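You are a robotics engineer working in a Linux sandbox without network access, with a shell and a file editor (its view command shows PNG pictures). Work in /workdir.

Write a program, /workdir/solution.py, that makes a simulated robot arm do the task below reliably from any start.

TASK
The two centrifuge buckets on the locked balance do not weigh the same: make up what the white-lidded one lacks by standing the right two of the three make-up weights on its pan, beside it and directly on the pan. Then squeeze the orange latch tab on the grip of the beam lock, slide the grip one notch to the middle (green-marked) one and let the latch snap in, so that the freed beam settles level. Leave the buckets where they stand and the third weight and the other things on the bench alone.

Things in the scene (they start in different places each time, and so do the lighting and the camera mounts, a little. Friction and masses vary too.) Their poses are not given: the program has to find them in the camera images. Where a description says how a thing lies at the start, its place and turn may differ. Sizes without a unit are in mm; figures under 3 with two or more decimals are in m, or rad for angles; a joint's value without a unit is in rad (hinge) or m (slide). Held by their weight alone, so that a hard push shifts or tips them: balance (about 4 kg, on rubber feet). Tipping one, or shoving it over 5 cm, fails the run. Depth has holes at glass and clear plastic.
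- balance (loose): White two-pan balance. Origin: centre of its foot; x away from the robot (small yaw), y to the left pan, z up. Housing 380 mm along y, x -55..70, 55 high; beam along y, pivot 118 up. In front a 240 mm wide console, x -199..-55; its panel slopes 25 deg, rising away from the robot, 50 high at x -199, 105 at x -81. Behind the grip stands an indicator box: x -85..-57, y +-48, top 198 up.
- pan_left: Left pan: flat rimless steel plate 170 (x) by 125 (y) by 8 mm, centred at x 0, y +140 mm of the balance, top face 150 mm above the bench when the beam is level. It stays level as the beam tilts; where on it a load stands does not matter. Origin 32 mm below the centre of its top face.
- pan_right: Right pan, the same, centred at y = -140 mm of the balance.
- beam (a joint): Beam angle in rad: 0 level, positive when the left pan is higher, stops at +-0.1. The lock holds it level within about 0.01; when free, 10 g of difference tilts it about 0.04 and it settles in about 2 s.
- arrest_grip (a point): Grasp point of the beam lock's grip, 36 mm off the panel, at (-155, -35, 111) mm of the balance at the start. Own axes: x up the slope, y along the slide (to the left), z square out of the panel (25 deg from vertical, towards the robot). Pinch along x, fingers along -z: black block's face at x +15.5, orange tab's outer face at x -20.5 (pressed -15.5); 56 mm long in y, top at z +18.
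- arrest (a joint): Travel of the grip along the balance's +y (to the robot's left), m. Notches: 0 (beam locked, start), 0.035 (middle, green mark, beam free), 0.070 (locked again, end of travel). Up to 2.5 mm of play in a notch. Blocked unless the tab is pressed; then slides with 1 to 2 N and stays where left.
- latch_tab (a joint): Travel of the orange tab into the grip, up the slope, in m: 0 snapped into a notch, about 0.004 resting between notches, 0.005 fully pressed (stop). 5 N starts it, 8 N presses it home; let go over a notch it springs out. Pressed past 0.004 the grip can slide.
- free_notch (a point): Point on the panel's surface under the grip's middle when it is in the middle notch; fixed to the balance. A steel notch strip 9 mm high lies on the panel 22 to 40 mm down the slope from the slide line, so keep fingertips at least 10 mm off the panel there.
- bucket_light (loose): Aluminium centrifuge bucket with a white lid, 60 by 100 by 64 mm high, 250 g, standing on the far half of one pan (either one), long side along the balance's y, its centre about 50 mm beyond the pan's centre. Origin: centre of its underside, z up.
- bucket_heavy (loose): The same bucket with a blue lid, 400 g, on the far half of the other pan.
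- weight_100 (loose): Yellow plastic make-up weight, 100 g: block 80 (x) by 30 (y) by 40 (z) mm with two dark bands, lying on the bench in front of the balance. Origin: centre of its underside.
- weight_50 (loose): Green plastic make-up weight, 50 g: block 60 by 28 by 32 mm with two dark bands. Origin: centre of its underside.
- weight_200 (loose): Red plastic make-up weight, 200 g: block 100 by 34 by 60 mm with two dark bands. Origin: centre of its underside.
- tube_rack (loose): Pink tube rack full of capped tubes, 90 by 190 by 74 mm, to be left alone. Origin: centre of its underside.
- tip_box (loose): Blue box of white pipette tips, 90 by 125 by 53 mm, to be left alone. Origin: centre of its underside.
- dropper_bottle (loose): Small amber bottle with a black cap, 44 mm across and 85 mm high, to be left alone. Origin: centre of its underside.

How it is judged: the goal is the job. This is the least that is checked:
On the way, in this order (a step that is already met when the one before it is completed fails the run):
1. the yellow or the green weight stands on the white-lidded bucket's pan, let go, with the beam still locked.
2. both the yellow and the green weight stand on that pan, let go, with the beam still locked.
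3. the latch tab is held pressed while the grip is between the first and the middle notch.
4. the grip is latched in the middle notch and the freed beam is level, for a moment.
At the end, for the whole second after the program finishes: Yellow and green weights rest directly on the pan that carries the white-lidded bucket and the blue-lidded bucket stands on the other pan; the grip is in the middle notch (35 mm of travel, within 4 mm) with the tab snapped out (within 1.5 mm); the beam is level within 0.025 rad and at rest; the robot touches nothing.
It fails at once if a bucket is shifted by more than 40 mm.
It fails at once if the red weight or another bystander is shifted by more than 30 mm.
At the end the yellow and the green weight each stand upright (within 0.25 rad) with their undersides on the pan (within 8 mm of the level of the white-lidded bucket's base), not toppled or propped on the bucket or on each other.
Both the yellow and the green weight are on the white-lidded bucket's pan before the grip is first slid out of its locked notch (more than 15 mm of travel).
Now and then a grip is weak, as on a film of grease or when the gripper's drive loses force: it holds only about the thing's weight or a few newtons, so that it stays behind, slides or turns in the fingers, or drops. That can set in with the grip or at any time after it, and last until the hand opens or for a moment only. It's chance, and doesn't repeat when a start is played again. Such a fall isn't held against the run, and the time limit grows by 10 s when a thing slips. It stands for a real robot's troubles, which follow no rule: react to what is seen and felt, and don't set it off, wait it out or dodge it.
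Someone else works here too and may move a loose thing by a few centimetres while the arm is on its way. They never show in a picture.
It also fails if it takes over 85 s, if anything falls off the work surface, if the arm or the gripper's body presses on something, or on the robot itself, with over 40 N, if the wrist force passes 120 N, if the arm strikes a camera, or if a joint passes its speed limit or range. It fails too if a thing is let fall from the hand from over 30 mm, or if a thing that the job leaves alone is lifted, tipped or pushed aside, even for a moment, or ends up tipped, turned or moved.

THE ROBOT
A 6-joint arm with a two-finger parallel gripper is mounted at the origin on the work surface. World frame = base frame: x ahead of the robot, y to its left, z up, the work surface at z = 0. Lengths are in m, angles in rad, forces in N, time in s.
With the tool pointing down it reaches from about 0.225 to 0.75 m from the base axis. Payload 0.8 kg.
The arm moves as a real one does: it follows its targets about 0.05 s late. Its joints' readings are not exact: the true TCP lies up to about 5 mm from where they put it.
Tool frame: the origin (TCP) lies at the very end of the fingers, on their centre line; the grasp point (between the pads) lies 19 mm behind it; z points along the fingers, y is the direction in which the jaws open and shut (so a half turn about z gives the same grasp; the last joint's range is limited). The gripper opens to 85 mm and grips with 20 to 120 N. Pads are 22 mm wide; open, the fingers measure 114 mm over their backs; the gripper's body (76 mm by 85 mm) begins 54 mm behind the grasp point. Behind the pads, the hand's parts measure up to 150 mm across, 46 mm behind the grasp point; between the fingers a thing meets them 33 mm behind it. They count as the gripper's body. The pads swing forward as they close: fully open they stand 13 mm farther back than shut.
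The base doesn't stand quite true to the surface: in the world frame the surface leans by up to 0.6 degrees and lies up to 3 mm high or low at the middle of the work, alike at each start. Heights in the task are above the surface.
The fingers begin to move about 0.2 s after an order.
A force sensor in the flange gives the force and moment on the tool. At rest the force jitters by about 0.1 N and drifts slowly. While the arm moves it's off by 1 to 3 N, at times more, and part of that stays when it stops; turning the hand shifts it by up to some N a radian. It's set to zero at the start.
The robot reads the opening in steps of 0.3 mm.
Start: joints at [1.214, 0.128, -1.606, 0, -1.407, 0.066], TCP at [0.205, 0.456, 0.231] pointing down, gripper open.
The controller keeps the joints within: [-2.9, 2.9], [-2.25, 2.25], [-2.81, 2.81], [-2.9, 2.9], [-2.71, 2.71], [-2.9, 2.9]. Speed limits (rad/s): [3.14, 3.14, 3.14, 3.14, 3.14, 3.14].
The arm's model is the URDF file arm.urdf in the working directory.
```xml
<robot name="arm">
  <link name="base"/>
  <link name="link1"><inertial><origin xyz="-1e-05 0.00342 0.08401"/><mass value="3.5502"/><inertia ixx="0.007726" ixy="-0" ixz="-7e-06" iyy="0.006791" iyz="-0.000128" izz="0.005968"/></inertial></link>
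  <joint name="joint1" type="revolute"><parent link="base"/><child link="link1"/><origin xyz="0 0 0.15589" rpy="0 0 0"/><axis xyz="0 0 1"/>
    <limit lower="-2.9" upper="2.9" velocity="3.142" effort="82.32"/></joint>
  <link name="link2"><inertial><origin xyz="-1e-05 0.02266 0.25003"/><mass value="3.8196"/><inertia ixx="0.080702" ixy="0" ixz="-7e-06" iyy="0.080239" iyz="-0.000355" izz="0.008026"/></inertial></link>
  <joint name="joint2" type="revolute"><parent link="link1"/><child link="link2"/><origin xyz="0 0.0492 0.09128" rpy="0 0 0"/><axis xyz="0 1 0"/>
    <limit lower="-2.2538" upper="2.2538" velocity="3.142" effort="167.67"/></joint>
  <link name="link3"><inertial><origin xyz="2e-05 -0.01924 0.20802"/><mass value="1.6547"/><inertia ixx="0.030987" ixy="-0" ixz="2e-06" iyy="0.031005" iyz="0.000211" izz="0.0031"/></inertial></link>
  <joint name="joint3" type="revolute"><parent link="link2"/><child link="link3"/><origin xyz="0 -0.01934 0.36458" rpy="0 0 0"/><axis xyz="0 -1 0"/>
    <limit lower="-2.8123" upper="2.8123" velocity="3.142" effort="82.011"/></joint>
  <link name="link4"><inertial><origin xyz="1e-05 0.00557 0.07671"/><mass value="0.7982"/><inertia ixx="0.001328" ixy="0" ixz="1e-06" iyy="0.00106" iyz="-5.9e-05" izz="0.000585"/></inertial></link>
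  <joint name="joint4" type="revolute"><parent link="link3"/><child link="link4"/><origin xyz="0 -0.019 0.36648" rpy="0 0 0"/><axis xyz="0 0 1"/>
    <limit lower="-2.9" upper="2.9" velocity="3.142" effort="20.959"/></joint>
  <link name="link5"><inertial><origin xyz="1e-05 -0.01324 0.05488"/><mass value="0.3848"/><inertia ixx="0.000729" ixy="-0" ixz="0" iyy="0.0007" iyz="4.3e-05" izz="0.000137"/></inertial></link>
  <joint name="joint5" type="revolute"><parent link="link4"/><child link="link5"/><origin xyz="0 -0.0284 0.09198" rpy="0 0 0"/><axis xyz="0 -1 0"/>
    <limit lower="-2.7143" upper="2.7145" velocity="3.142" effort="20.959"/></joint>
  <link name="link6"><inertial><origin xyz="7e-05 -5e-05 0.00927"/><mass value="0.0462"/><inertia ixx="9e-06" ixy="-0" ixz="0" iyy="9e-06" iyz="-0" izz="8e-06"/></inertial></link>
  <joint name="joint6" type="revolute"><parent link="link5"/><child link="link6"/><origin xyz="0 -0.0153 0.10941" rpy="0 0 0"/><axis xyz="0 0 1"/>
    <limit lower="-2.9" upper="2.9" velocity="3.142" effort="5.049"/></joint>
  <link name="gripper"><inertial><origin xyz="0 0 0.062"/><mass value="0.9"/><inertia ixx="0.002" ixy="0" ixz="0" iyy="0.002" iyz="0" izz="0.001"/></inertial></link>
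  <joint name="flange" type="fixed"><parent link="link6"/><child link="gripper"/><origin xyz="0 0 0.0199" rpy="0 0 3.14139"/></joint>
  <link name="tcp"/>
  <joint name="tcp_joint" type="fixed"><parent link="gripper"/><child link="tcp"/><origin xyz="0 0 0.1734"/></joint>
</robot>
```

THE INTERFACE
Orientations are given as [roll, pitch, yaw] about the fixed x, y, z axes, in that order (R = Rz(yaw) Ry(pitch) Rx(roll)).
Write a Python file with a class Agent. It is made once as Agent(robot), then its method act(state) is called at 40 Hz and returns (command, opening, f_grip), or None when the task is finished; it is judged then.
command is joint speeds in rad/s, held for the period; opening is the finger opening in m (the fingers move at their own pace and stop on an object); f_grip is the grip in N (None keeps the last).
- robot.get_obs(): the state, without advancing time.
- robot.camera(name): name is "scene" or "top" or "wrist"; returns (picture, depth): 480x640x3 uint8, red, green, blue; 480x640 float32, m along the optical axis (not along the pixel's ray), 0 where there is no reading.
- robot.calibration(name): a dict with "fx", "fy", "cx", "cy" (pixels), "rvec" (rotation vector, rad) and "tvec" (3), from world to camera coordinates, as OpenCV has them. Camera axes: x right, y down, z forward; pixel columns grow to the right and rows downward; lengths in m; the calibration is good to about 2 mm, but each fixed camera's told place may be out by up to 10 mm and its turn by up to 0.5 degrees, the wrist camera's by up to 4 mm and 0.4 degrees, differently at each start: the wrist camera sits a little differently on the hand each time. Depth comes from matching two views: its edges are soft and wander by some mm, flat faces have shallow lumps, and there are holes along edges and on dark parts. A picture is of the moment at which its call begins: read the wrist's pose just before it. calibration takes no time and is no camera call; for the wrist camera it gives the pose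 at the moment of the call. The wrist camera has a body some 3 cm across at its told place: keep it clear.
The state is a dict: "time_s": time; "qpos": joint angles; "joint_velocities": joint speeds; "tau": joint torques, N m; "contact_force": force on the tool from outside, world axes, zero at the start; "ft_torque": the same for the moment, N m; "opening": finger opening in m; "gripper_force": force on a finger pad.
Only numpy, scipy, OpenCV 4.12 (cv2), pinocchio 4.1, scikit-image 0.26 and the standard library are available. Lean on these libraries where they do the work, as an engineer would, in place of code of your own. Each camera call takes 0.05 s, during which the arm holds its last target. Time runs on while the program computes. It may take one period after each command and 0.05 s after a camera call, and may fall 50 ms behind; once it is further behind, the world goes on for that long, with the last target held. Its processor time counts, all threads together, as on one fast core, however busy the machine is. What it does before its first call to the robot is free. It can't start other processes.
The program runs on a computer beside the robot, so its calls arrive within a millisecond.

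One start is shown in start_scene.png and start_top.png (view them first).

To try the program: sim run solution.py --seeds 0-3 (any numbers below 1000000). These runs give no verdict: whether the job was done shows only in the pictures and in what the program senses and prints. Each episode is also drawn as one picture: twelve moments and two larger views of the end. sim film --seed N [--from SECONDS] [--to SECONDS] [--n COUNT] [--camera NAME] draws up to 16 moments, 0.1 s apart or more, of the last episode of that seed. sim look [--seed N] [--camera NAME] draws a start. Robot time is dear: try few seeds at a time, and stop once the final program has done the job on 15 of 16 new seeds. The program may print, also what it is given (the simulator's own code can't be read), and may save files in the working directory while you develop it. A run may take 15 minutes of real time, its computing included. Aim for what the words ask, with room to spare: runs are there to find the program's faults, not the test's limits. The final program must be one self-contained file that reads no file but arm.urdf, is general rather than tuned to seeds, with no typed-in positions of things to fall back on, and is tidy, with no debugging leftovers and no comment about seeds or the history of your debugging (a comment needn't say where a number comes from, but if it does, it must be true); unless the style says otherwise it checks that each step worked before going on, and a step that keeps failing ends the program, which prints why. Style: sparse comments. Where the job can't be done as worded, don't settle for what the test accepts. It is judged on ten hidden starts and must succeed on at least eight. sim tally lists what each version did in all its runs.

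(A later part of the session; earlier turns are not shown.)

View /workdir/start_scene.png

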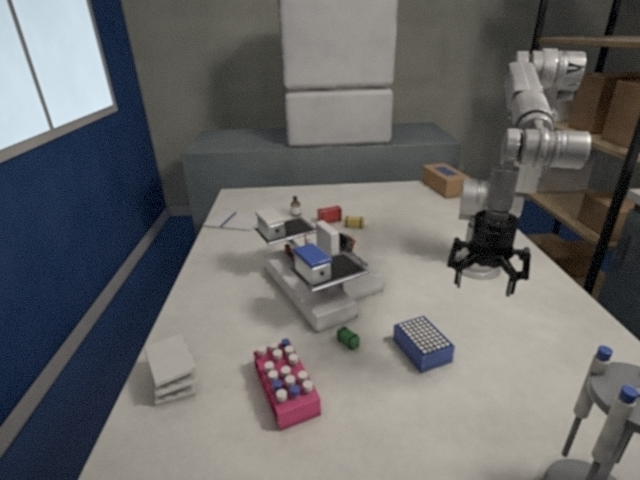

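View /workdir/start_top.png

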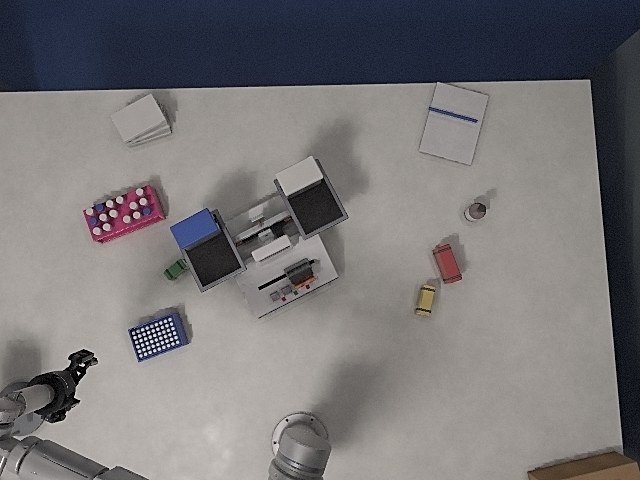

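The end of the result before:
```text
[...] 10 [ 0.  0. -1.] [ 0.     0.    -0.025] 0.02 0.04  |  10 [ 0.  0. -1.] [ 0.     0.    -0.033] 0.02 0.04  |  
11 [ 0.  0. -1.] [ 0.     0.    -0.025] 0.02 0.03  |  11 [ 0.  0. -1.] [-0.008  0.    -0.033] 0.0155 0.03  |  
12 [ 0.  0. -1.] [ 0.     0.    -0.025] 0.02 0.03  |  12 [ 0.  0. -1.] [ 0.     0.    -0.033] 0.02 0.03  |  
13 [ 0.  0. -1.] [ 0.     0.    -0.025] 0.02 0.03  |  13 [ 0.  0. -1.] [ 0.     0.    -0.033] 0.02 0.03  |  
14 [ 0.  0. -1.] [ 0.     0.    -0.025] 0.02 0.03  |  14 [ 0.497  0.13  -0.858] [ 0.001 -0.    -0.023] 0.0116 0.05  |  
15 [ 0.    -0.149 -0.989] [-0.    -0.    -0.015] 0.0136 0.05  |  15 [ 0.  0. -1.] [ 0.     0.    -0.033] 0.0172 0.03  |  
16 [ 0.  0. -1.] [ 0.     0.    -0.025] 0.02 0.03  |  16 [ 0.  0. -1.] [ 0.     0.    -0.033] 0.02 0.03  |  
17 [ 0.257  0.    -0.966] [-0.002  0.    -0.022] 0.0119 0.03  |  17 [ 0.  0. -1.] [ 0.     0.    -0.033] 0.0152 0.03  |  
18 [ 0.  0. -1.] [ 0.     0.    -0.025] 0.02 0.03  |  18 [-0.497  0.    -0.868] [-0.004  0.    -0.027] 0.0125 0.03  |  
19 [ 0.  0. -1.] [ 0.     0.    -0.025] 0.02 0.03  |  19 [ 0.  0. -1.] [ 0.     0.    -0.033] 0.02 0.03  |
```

```bash
cd /workdir; cat p1.py p2.py dbg.py > dev.py; sim run dev.py --seeds 3-6 | cut -c1-230
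```

```text
seed 3: ran (33.91 s, 0.48 s of it while the program computed)
  peaks (forces smoothed over 0.04 s; joint_speed as a share of its limit): {'wrist_N': 10.85, 'joint_speed': 0.74}; upsets: ['weight_100 was moved 25 mm at 1.1 s']
  printed:
      2.1 s  the white lid is on the left pan
       [3.50] face [ 0.3172 -0.3194  0.0338] [0.058  0.0258] way [-0.0038 -0.0039  0.2512] 0.0174 tilt [ 0.  0. -1.] gap 0.02 [ 0.     0.    -0.025]
       [4.55] face [ 0.3173 -0.3204  0.0346] [0.0586 0.0264] way [ 0.001  -0.      0.0612] 0.0174 tilt [ 0.  0. -1.] gap 0.02 [ 0.     0.    -0.025]
       [5.85] width 0.0274 [-1.3033 -2.5536 -0.9092] 40.9362
       [6.35] expected [ 0.      0.     -0.0248] held [ 0.0011  0.     -0.0253] [ 0.0105 -0.     -0.9999]
       [9.57] held [ 0.0011  0.     -0.0252] [ 0.011  -0.     -0.9999] goal [-0.0358  0.173   0.1567] 0.02 [0.6148 0.0659 0.002 ] 0.3468
       [11.03] touched True [-0.     -0.     -0.0014] [ 0.2135 -1.0844  3.2787]
       [12.05] confirm green -0.0355 0.033 0.0322 [0.0583 0.0261] 0.0198
     12.1 s  the green weight stands on the pan
       [13.80] face [0.4034 0.334  0.0426] [0.0762 0.0282] way [0.0258 0.0174 0.2504] 0.0174 tilt [ 0.  0. -1.] gap 0.02 [ 0.     0.    -0.033]
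       [14.82] face [0.4025 0.3355 0.0436] [0.0773 0.0279] way [0.0015 0.0009 0.069 ] 0.0349 tilt [ 0.  0. -1.] gap 0.02 [ 0.     0.    -0.033]
       [16.28] width 0.0293 [-1.9142 -0.3386 -1.0158] 40.3557
       [16.78] expected [-0.      0.     -0.0328] held [ 0.0006  0.     -0.0334] [-0.0091 -0.     -1.    ]
       [19.63] held [ 0.0005  0.     -0.0334] [-0.0085 -0.     -1.    ] goal [-0.0358  0.1136  0.1566] 0.0085 [0.6148 0.0672 0.0009] 0.3632
       [21.03] touched True [-0.     -0.     -0.0005] [ 0.8508 -0.6004  1.916 ]
       [22.06] confirm yellow -0.035 -0.0267 0.0409 [0.0767 0.0281] -0.0141
     22.1 s  the yellow weight stands on the pan
       [22.93] confirm green -0.0337 0.031 0.0343 [0.0571 0.0282] 0.0039
       [22.93] confirm yellow -0.0359 -0.0281 0.0417 [0.0749 0.0292] 0.004
       [22.93] locked beam 0.0011 [ 0.6149  0.0678 -0.0003] 0.3626
       [25.38] to_mark 0.0321
     25.4 s  the grip is 35.0 mm from the middle notch, its tab 0.5 mm in
       [25.38] grip [-0.1552 -0.0309  0.1113]
       [26.91] latch width 0.0303 [ 9.3516  2.1724 -2.277 ] 34.6163
       [28.43] slid 0.035 [0.0005 0.0002 0.0008] [3.903  0.297  5.1158]
       [29.78] to_mark -0.0043
     29.8 s  the grip is -1.4 mm from the middle notch, its tab 0.3 mm in
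       [29.78] grip [-0.1553  0.0043  0.1114]
     32.6 s  done: the beam is free and rests at 0.001 rad
    /workdir/data/run_17415_710.pkl
seed 4: ran (45.88 s, 1.35 s of it while the program computed)
  peaks (forces smoothed over 0.04 s; joint_speed as a share of its limit): {'wrist_N': 7.27, 'joint_speed': 0.52}
  printed:
      2.1 s  the white lid is on the left pan
       [3.41] face [0.4244 0.3081 0.0291] [0.0571 0.0255] way [0.0014 0.0023 0.256 ] 0.035 tilt [ 0.2571  0.     -0.9664] gap 0.0038 [-0.008   0.     -0.0162]
       [4.62] face [0.425  0.3088 0.0303] [0.057  0.0264] way [ 0.0087 -0.0005  0.0631] 0.0001 tilt [ 0.2571  0.     -0.9664] gap 0.0044 [ 0.      0.     -0.0162]
       [7.39] width 0.0271 [-0.3321  3.1206 -1.6902] 43.1582
       [7.89] expected [ 0.0041 -0.     -0.0155] held [ 0.0043 -0.     -0.0158] [ 0.2743 -0.     -0.9617]
       [10.42] held [ 0.0046  0.     -0.0157] [ 0.2731 -0.     -0.962 ] goal [-0.0351  0.173   0.1656] 0.02 [ 0.5985  0.1081 -0.0031] -0.1581
       [11.87] touched True [-0.     -0.     -0.0014] [-0.2459  4.7205  1.3961]
       [12.89] confirm green -0.035 0.0327 0.0318 [0.0571 0.0263] -3.1231
     12.9 s  the green weight stands on the pan
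       [14.42] face [ 0.5186 -0.1274  0.0365] [0.0762 0.0285] way [-0.0052 -0.0005  0.2592] 0.0 tilt [ 0.     -0.2955 -0.9553] gap 0.0092 [ 0.     -0.0012 -0.0239]
       [15.53] face [ 0.52   -0.1279  0.0368] [0.0773 0.029 ] way [0.0014 0.0001 0.0696] 0.0 tilt [ 0.     -0.2955 -0.9553] gap 0.0107 [ 0.     -0.0012 -0.0239]
       [16.95] width 0.0352 [0.2239 4.2001 0.4081] 36.1081
     17.2 s  loading the pan: the fingers shut to 35 mm on the yellow weight
       [18.65] face [ 0.5189 -0.1293  0.0366] [0.0761 0.0283] way [-0.0051 -0.0005  0.2591] 0.0001 tilt [ 0.     -0.2955 -0.9553] gap 0.0107 [ 0.     -0.0012 -0.0239]
       [19.70] face [ 0.5202 -0.1301  0.0368] [0.0776 0.029 ] way [0.0014 0.0005 0.0696] 0.0175 tilt [ 0.     -0.2955 -0.9553] gap 0.0127 [ 0.     -0.0012 -0.0239]
       [21.07] width 0.0352 [ 0.1804  4.2278 -0.1437] 36.0786
     21.4 s  loading the pan: the fingers shut to 35 mm on the yellow weight
       [23.45] face [ 0.5206 -0.1264  0.038 ] [0.077  0.0287] way [ 0.0033 -0.0006  0.2627] 0.0174 tilt [-0.2571 -0.2856 -0.9232] gap 0.0102 [ 0.0003 -0.0004 -0.0212]
       [24.61] face [ 0.5219 -0.1268  0.0377] [0.0784 0.0292] way [0.0014 0.0001 0.0699] 0.0175 tilt [-0.2571 -0.2856 -0.9232] gap 0.0103 [ 0.0003 -0.0004 -0.0212]
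       [26.03] width 0.0346 [1.3649 4.5282 3.7178] 36.8013
     26.4 s  loading the pan: the fingers shut to 35 mm on the yellow weight
       [28.42] face [ 0.5194 -0.1284  0.0365] [0.0768 0.0282] way [ 0.0021 -0.0009  0.2593] 0.0175 tilt [ 0.     -0.2955 -0.9553] gap 0.0109 [ 0.     -0.0012 -0.0239]
       [29.47] face [ 0.5206 -0.1288  0.0368] [0.0775 0.0291] way [0.0013 0.0001 0.0696] 0.0 tilt [ 0.     -0.2955 -0.9553] gap 0.0111 [-0.     -0.0012 -0.0239]
       [30.84] width 0.0352 [0.5482 4.4116 0.2237] 36.1062
     31.1 s  loading the pan: the fingers shut to 35 mm on the yellow weight
       [32.55] face [ 0.5194 -0.1307  0.0365] [0.0767 0.0298] way [-0.0053 -0.0005  0.2592] 0.0001 tilt [ 0.     -0.2955 -0.9553] gap 0.0115 [ 0.     -0.0012 -0.0239]
       [33.60] face [ 0.5206 -0.1311  0.0368] [0.0775 0.0292] way [0.0012 0.0001 0.0697] 0.0348 tilt [ 0.     -0.2955 -0.9553] gap 0.0115 [-0.     -0.0012 -0.0239]
       [34.98] width 0.0352 [0.4381 3.8674 0.2284] 36.204
     35.3 s  loading the pan: the fingers shut to 35 mm on the yellow weight
       [36.70] face [ 0.5196 -0.1326  0.0365] [0.0766 0.0287] way [ 0.0025 -0.0015  0.2594] 0.035 tilt [ 0.     -0.2955 -0.9553] gap 0.013 [-0.008  -0.0012 -0.0239]
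       [37.80] face [ 0.5211 -0.1334  0.0369] [0.078  0.0295] way [0.0017 0.0007 0.0694] 0.035 tilt [ 0.     -0.2955 -0.9553] gap 0.016 [-0.008  -0.0012 -0.0239]
       [39.17] width 0.0352 [ 0.6365  4.4615 -0.0013] 36.0884
     39.5 s  loading the pan: the fingers shut to 35 mm on the yellow weight
       [40.88] face [ 0.5199 -0.135   0.0364] [0.076  0.0285] way [ 0.003  -0.0007  0.2594] 0.0174 tilt [ 0.     -0.2955 -0.9553] gap 0.0174 [-0.     -0.0012 -0.0239]
       [41.92] face [ 0.5208 -0.1355  0.0368] [0.0777 0.0294] way [0.0011 0.0001 0.0695] 0.035 tilt [ 0.     -0.2955 -0.9553] gap 0.0174 [ 0.     -0.0012 -0.0239]
       [43.30] width 0.0352 [ 0.5953  4.4272 -0.0701] 36.0619
     43.6 s  loading the pan: the fingers shut to 35 mm on the yellow weight
    Giving up: loading the pan failed 7 times, last because the fingers shut to 35 mm on the yellow weight
    /workdir/data/run_17442_803.pkl
seed 5: ran (32.59 s, 0.72 s of it while the program computed)
  peaks (forces smoothed over 0.04 s; joint_speed as a share of its limit): {'wrist_N': 10.94, 'joint_speed': 0.72}
  printed:
      2.5 s  the white lid is on the right pan
       [3.71] face [0.4708 0.2079 0.0316] [0.0576 0.0257] way [0.001  0.0006 0.2534] 0.0351 tilt [ 0.  0. -1.] gap 0.02 [ 0.     0.    -0.025]
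       [4.76] face [0.4716 0.2082 0.0318] [0.0584 0.0264] way [ 0.0006 -0.0006  0.0618] 0.0175 tilt [ 0.  0. -1.] gap 0.02 [ 0.     0.    -0.025]
       [6.06] width 0.0274 [ 4.1674 -2.1884 -0.6904] 40.6011
       [6.56] expected [ 0.     -0.     -0.0248] held [ 0.0008  0.     -0.0251] [ 0.0155 -0.     -0.9999]
       [9.53] held [ 0.0007  0.     -0.0251] [ 0.0143 -0.     -0.9999] goal [-0.0353 -0.173   0.1569] 0.02 [ 0.628  -0.1007 -0.0021] -0.3473
       [11.03] touched True [-0.      0.     -0.0018] [ 3.0753 -1.4544  5.025 ]
       [12.08] confirm green -0.0351 -0.0332 0.0322 [0.058  0.0263] 3.1398
     12.1 s  the green weight stands on the pan
       [13.16] face [ 0.4264 -0.3597  0.0384] [0.0768 0.0282] way [ 0.0028 -0.0016  0.2546] 0.0348 tilt [ 0.  0. -1.] gap 0.02 [ 0.     0.    -0.033]
       [14.18] face [ 0.4271 -0.3596  0.0385] [0.0777 0.028 ] way [-0.0002 -0.0007  0.0699] 0.0 tilt [ 0.  0. -1.] gap 0.02 [ 0.     0.    -0.033]
       [15.58] width 0.0297 [ 2.2747 -5.4931 -0.9814] 40.614
       [16.08] expected [ 0.     -0.     -0.0329] held [-0.0001  0.     -0.0333] [ 0.0029 -0.     -1.    ]
       [18.58] held [ 0.      0.     -0.0333] [ 0.0031 -0.     -1.    ] goal [-0.0349 -0.107   0.1567] 0.0074 [ 0.6283 -0.1025 -0.0024] -0.3531
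       [20.31] touched True [-0.      0.     -0.0014] [ 3.7354 -1.6423  2.2072]
       [21.36] confirm yellow -0.0348 0.0329 0.0401 [0.077  0.0282] -3.1376
     21.4 s  the yellow weight stands on the pan
       [22.26] confirm green -0.0359 -0.03 0.0333 [0.0566 0.0277] -3.1402
       [22.26] confirm yellow -0.035 0.0342 0.0408 [0.077 0.029] -3.1402
       [22.26] locked beam -0.0009 [ 0.6262 -0.1025 -0.0029] -0.3505
       [24.28] to_mark 0.032
     24.3 s  the grip is 35.0 mm from the middle notch, its tab 0.5 mm in
       [24.28] grip [-0.1542 -0.033   0.1112]
       [25.87] latch width 0.0303 [ 8.6275 -3.167  -2.9309] 35.0824
       [27.39] slid 0.035 [ 0.0004 -0.0001  0.0008] [ 4.8065 -2.6805  4.8001]
       [28.74] to_mark -0.0031
     28.7 s  the grip is -0.1 mm from the middle notch, its tab 0.5 mm in
       [28.74] grip [-0.1542  0.0017  0.1112]
     31.1 s  done: the beam is free and rests at -0.001 rad
    /workdir/data/run_17413_949.pkl
seed 6: ran (33.09 s, 0.69 s of it while the program computed)
  peaks (forces smoothed over 0.04 s; joint_speed as a share of its limit): {'wrist_N': 10.01, 'joint_speed': 0.74}
  printed:
      2.4 s  the white lid is on the right pan
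       [3.54] face [ 0.3689 -0.2404  0.0352] [0.0583 0.0257] way [-0.0031 -0.0018  0.2498] 0.0872 tilt [ 0.  0. -1.] gap 0.02 [ 0.     0.    -0.025]
       [4.64] face [ 0.3695 -0.2416  0.0357] [0.0586 0.0265] way [ 0.0013 -0.0002  0.0615] 0.0 tilt [ 0.  0. -1.] gap 0.02 [ 0.     0.    -0.025]
       [5.94] width 0.0274 [-0.327  -8.3351 -0.2924] 40.951
       [6.44] expected [ 0.      0.     -0.0248] held [ 0.0011  0.     -0.0252] [ 0.0147 -0.     -0.9999]
       [8.99] held [ 0.001   0.     -0.0251] [ 0.014  -0.     -0.9999] goal [-0.0356 -0.173   0.1569] 0.02 [ 0.6018 -0.0325  0.0021] 0.1904
       [10.44] touched True [-0.      0.     -0.0014] [ 2.6249 -3.2568  2.1664]
       [11.47] confirm green -0.0356 -0.0331 0.0318 [0.0583 0.0263] 0.0018
     11.5 s  the green weight stands on the pan
       [12.92] face [0.4238 0.2242 0.0438] [0.0764 0.0278] way [0.0021 0.003  0.2492] 0.0175 tilt [ 0.  0. -1.] gap 0.02 [ 0.     0.    -0.033]
       [13.97] face [0.4246 0.225  0.0444] [0.0777 0.0284] way [0.0004 0.0011 0.0694] 0.0174 tilt [ 0.  0. -1.] gap 0.02 [ 0.     0.    -0.033]
       [15.37] width 0.0293 [-3.6734  0.1439 -0.5601] 40.4217
       [15.87] expected [ 0.      0.     -0.0328] held [ 0.0008  0.     -0.0333] [-0.0016 -0.     -1.    ]
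       [18.74] held [ 0.0008  0.     -0.0333] [-0.0016 -0.     -1.    ] goal [-0.0358 -0.1136  0.1567] 0.0075 [ 0.6033 -0.0336  0.002 ] 0.1789
       [20.17] touched True [-0.     0.    -0.001] [ 2.9171 -2.9812  2.2366]
       [21.19] confirm yellow -0.0356 0.0259 0.0398 [0.0777 0.028 ] -0.0042
     21.2 s  the yellow weight stands on the pan
       [22.09] confirm green -0.0355 -0.0306 0.0306 [0.0572 0.0279] 0.0098
       [22.09] confirm yellow -0.035 0.027 0.0388 [0.0762 0.0292] -0.0077
       [22.09] locked beam -0.0011 [ 0.6008 -0.0342  0.0021] 0.1823
       [24.54] to_mark 0.0314
     24.5 s  the grip is 35.0 mm from the middle notch, its tab 0.4 mm in
       [24.54] grip [-0.1551 -0.0306  0.11  ]
       [26.09] latch width 0.0303 [ 9.1051  0.1764 -1.9056] 34.2338
       [27.62] slid 0.035 [0.0006 0.0001 0.0009] [ 4.6698 -0.5398  5.3213]
       [28.97] to_mark -0.0048
     29.0 s  the grip is -1.1 mm from the middle notch, its tab 0.4 mm in
       [28.97] grip [-0.1553  0.0047  0.1102]
     31.7 s  done: the beam is free and rests at -0.001 rad
    /workdir/data/run_17414_934.pkl
seed 3 drawn, picture: /workdir/pics/film_29_3.png
seed 4 drawn, picture: /workdir/pics/film_29_4.png
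seed 5 drawn, picture: /workdir/pics/film_29_5.png
seed 6 drawn, picture: /workdir/pics/film_29_6.png
4 run
```

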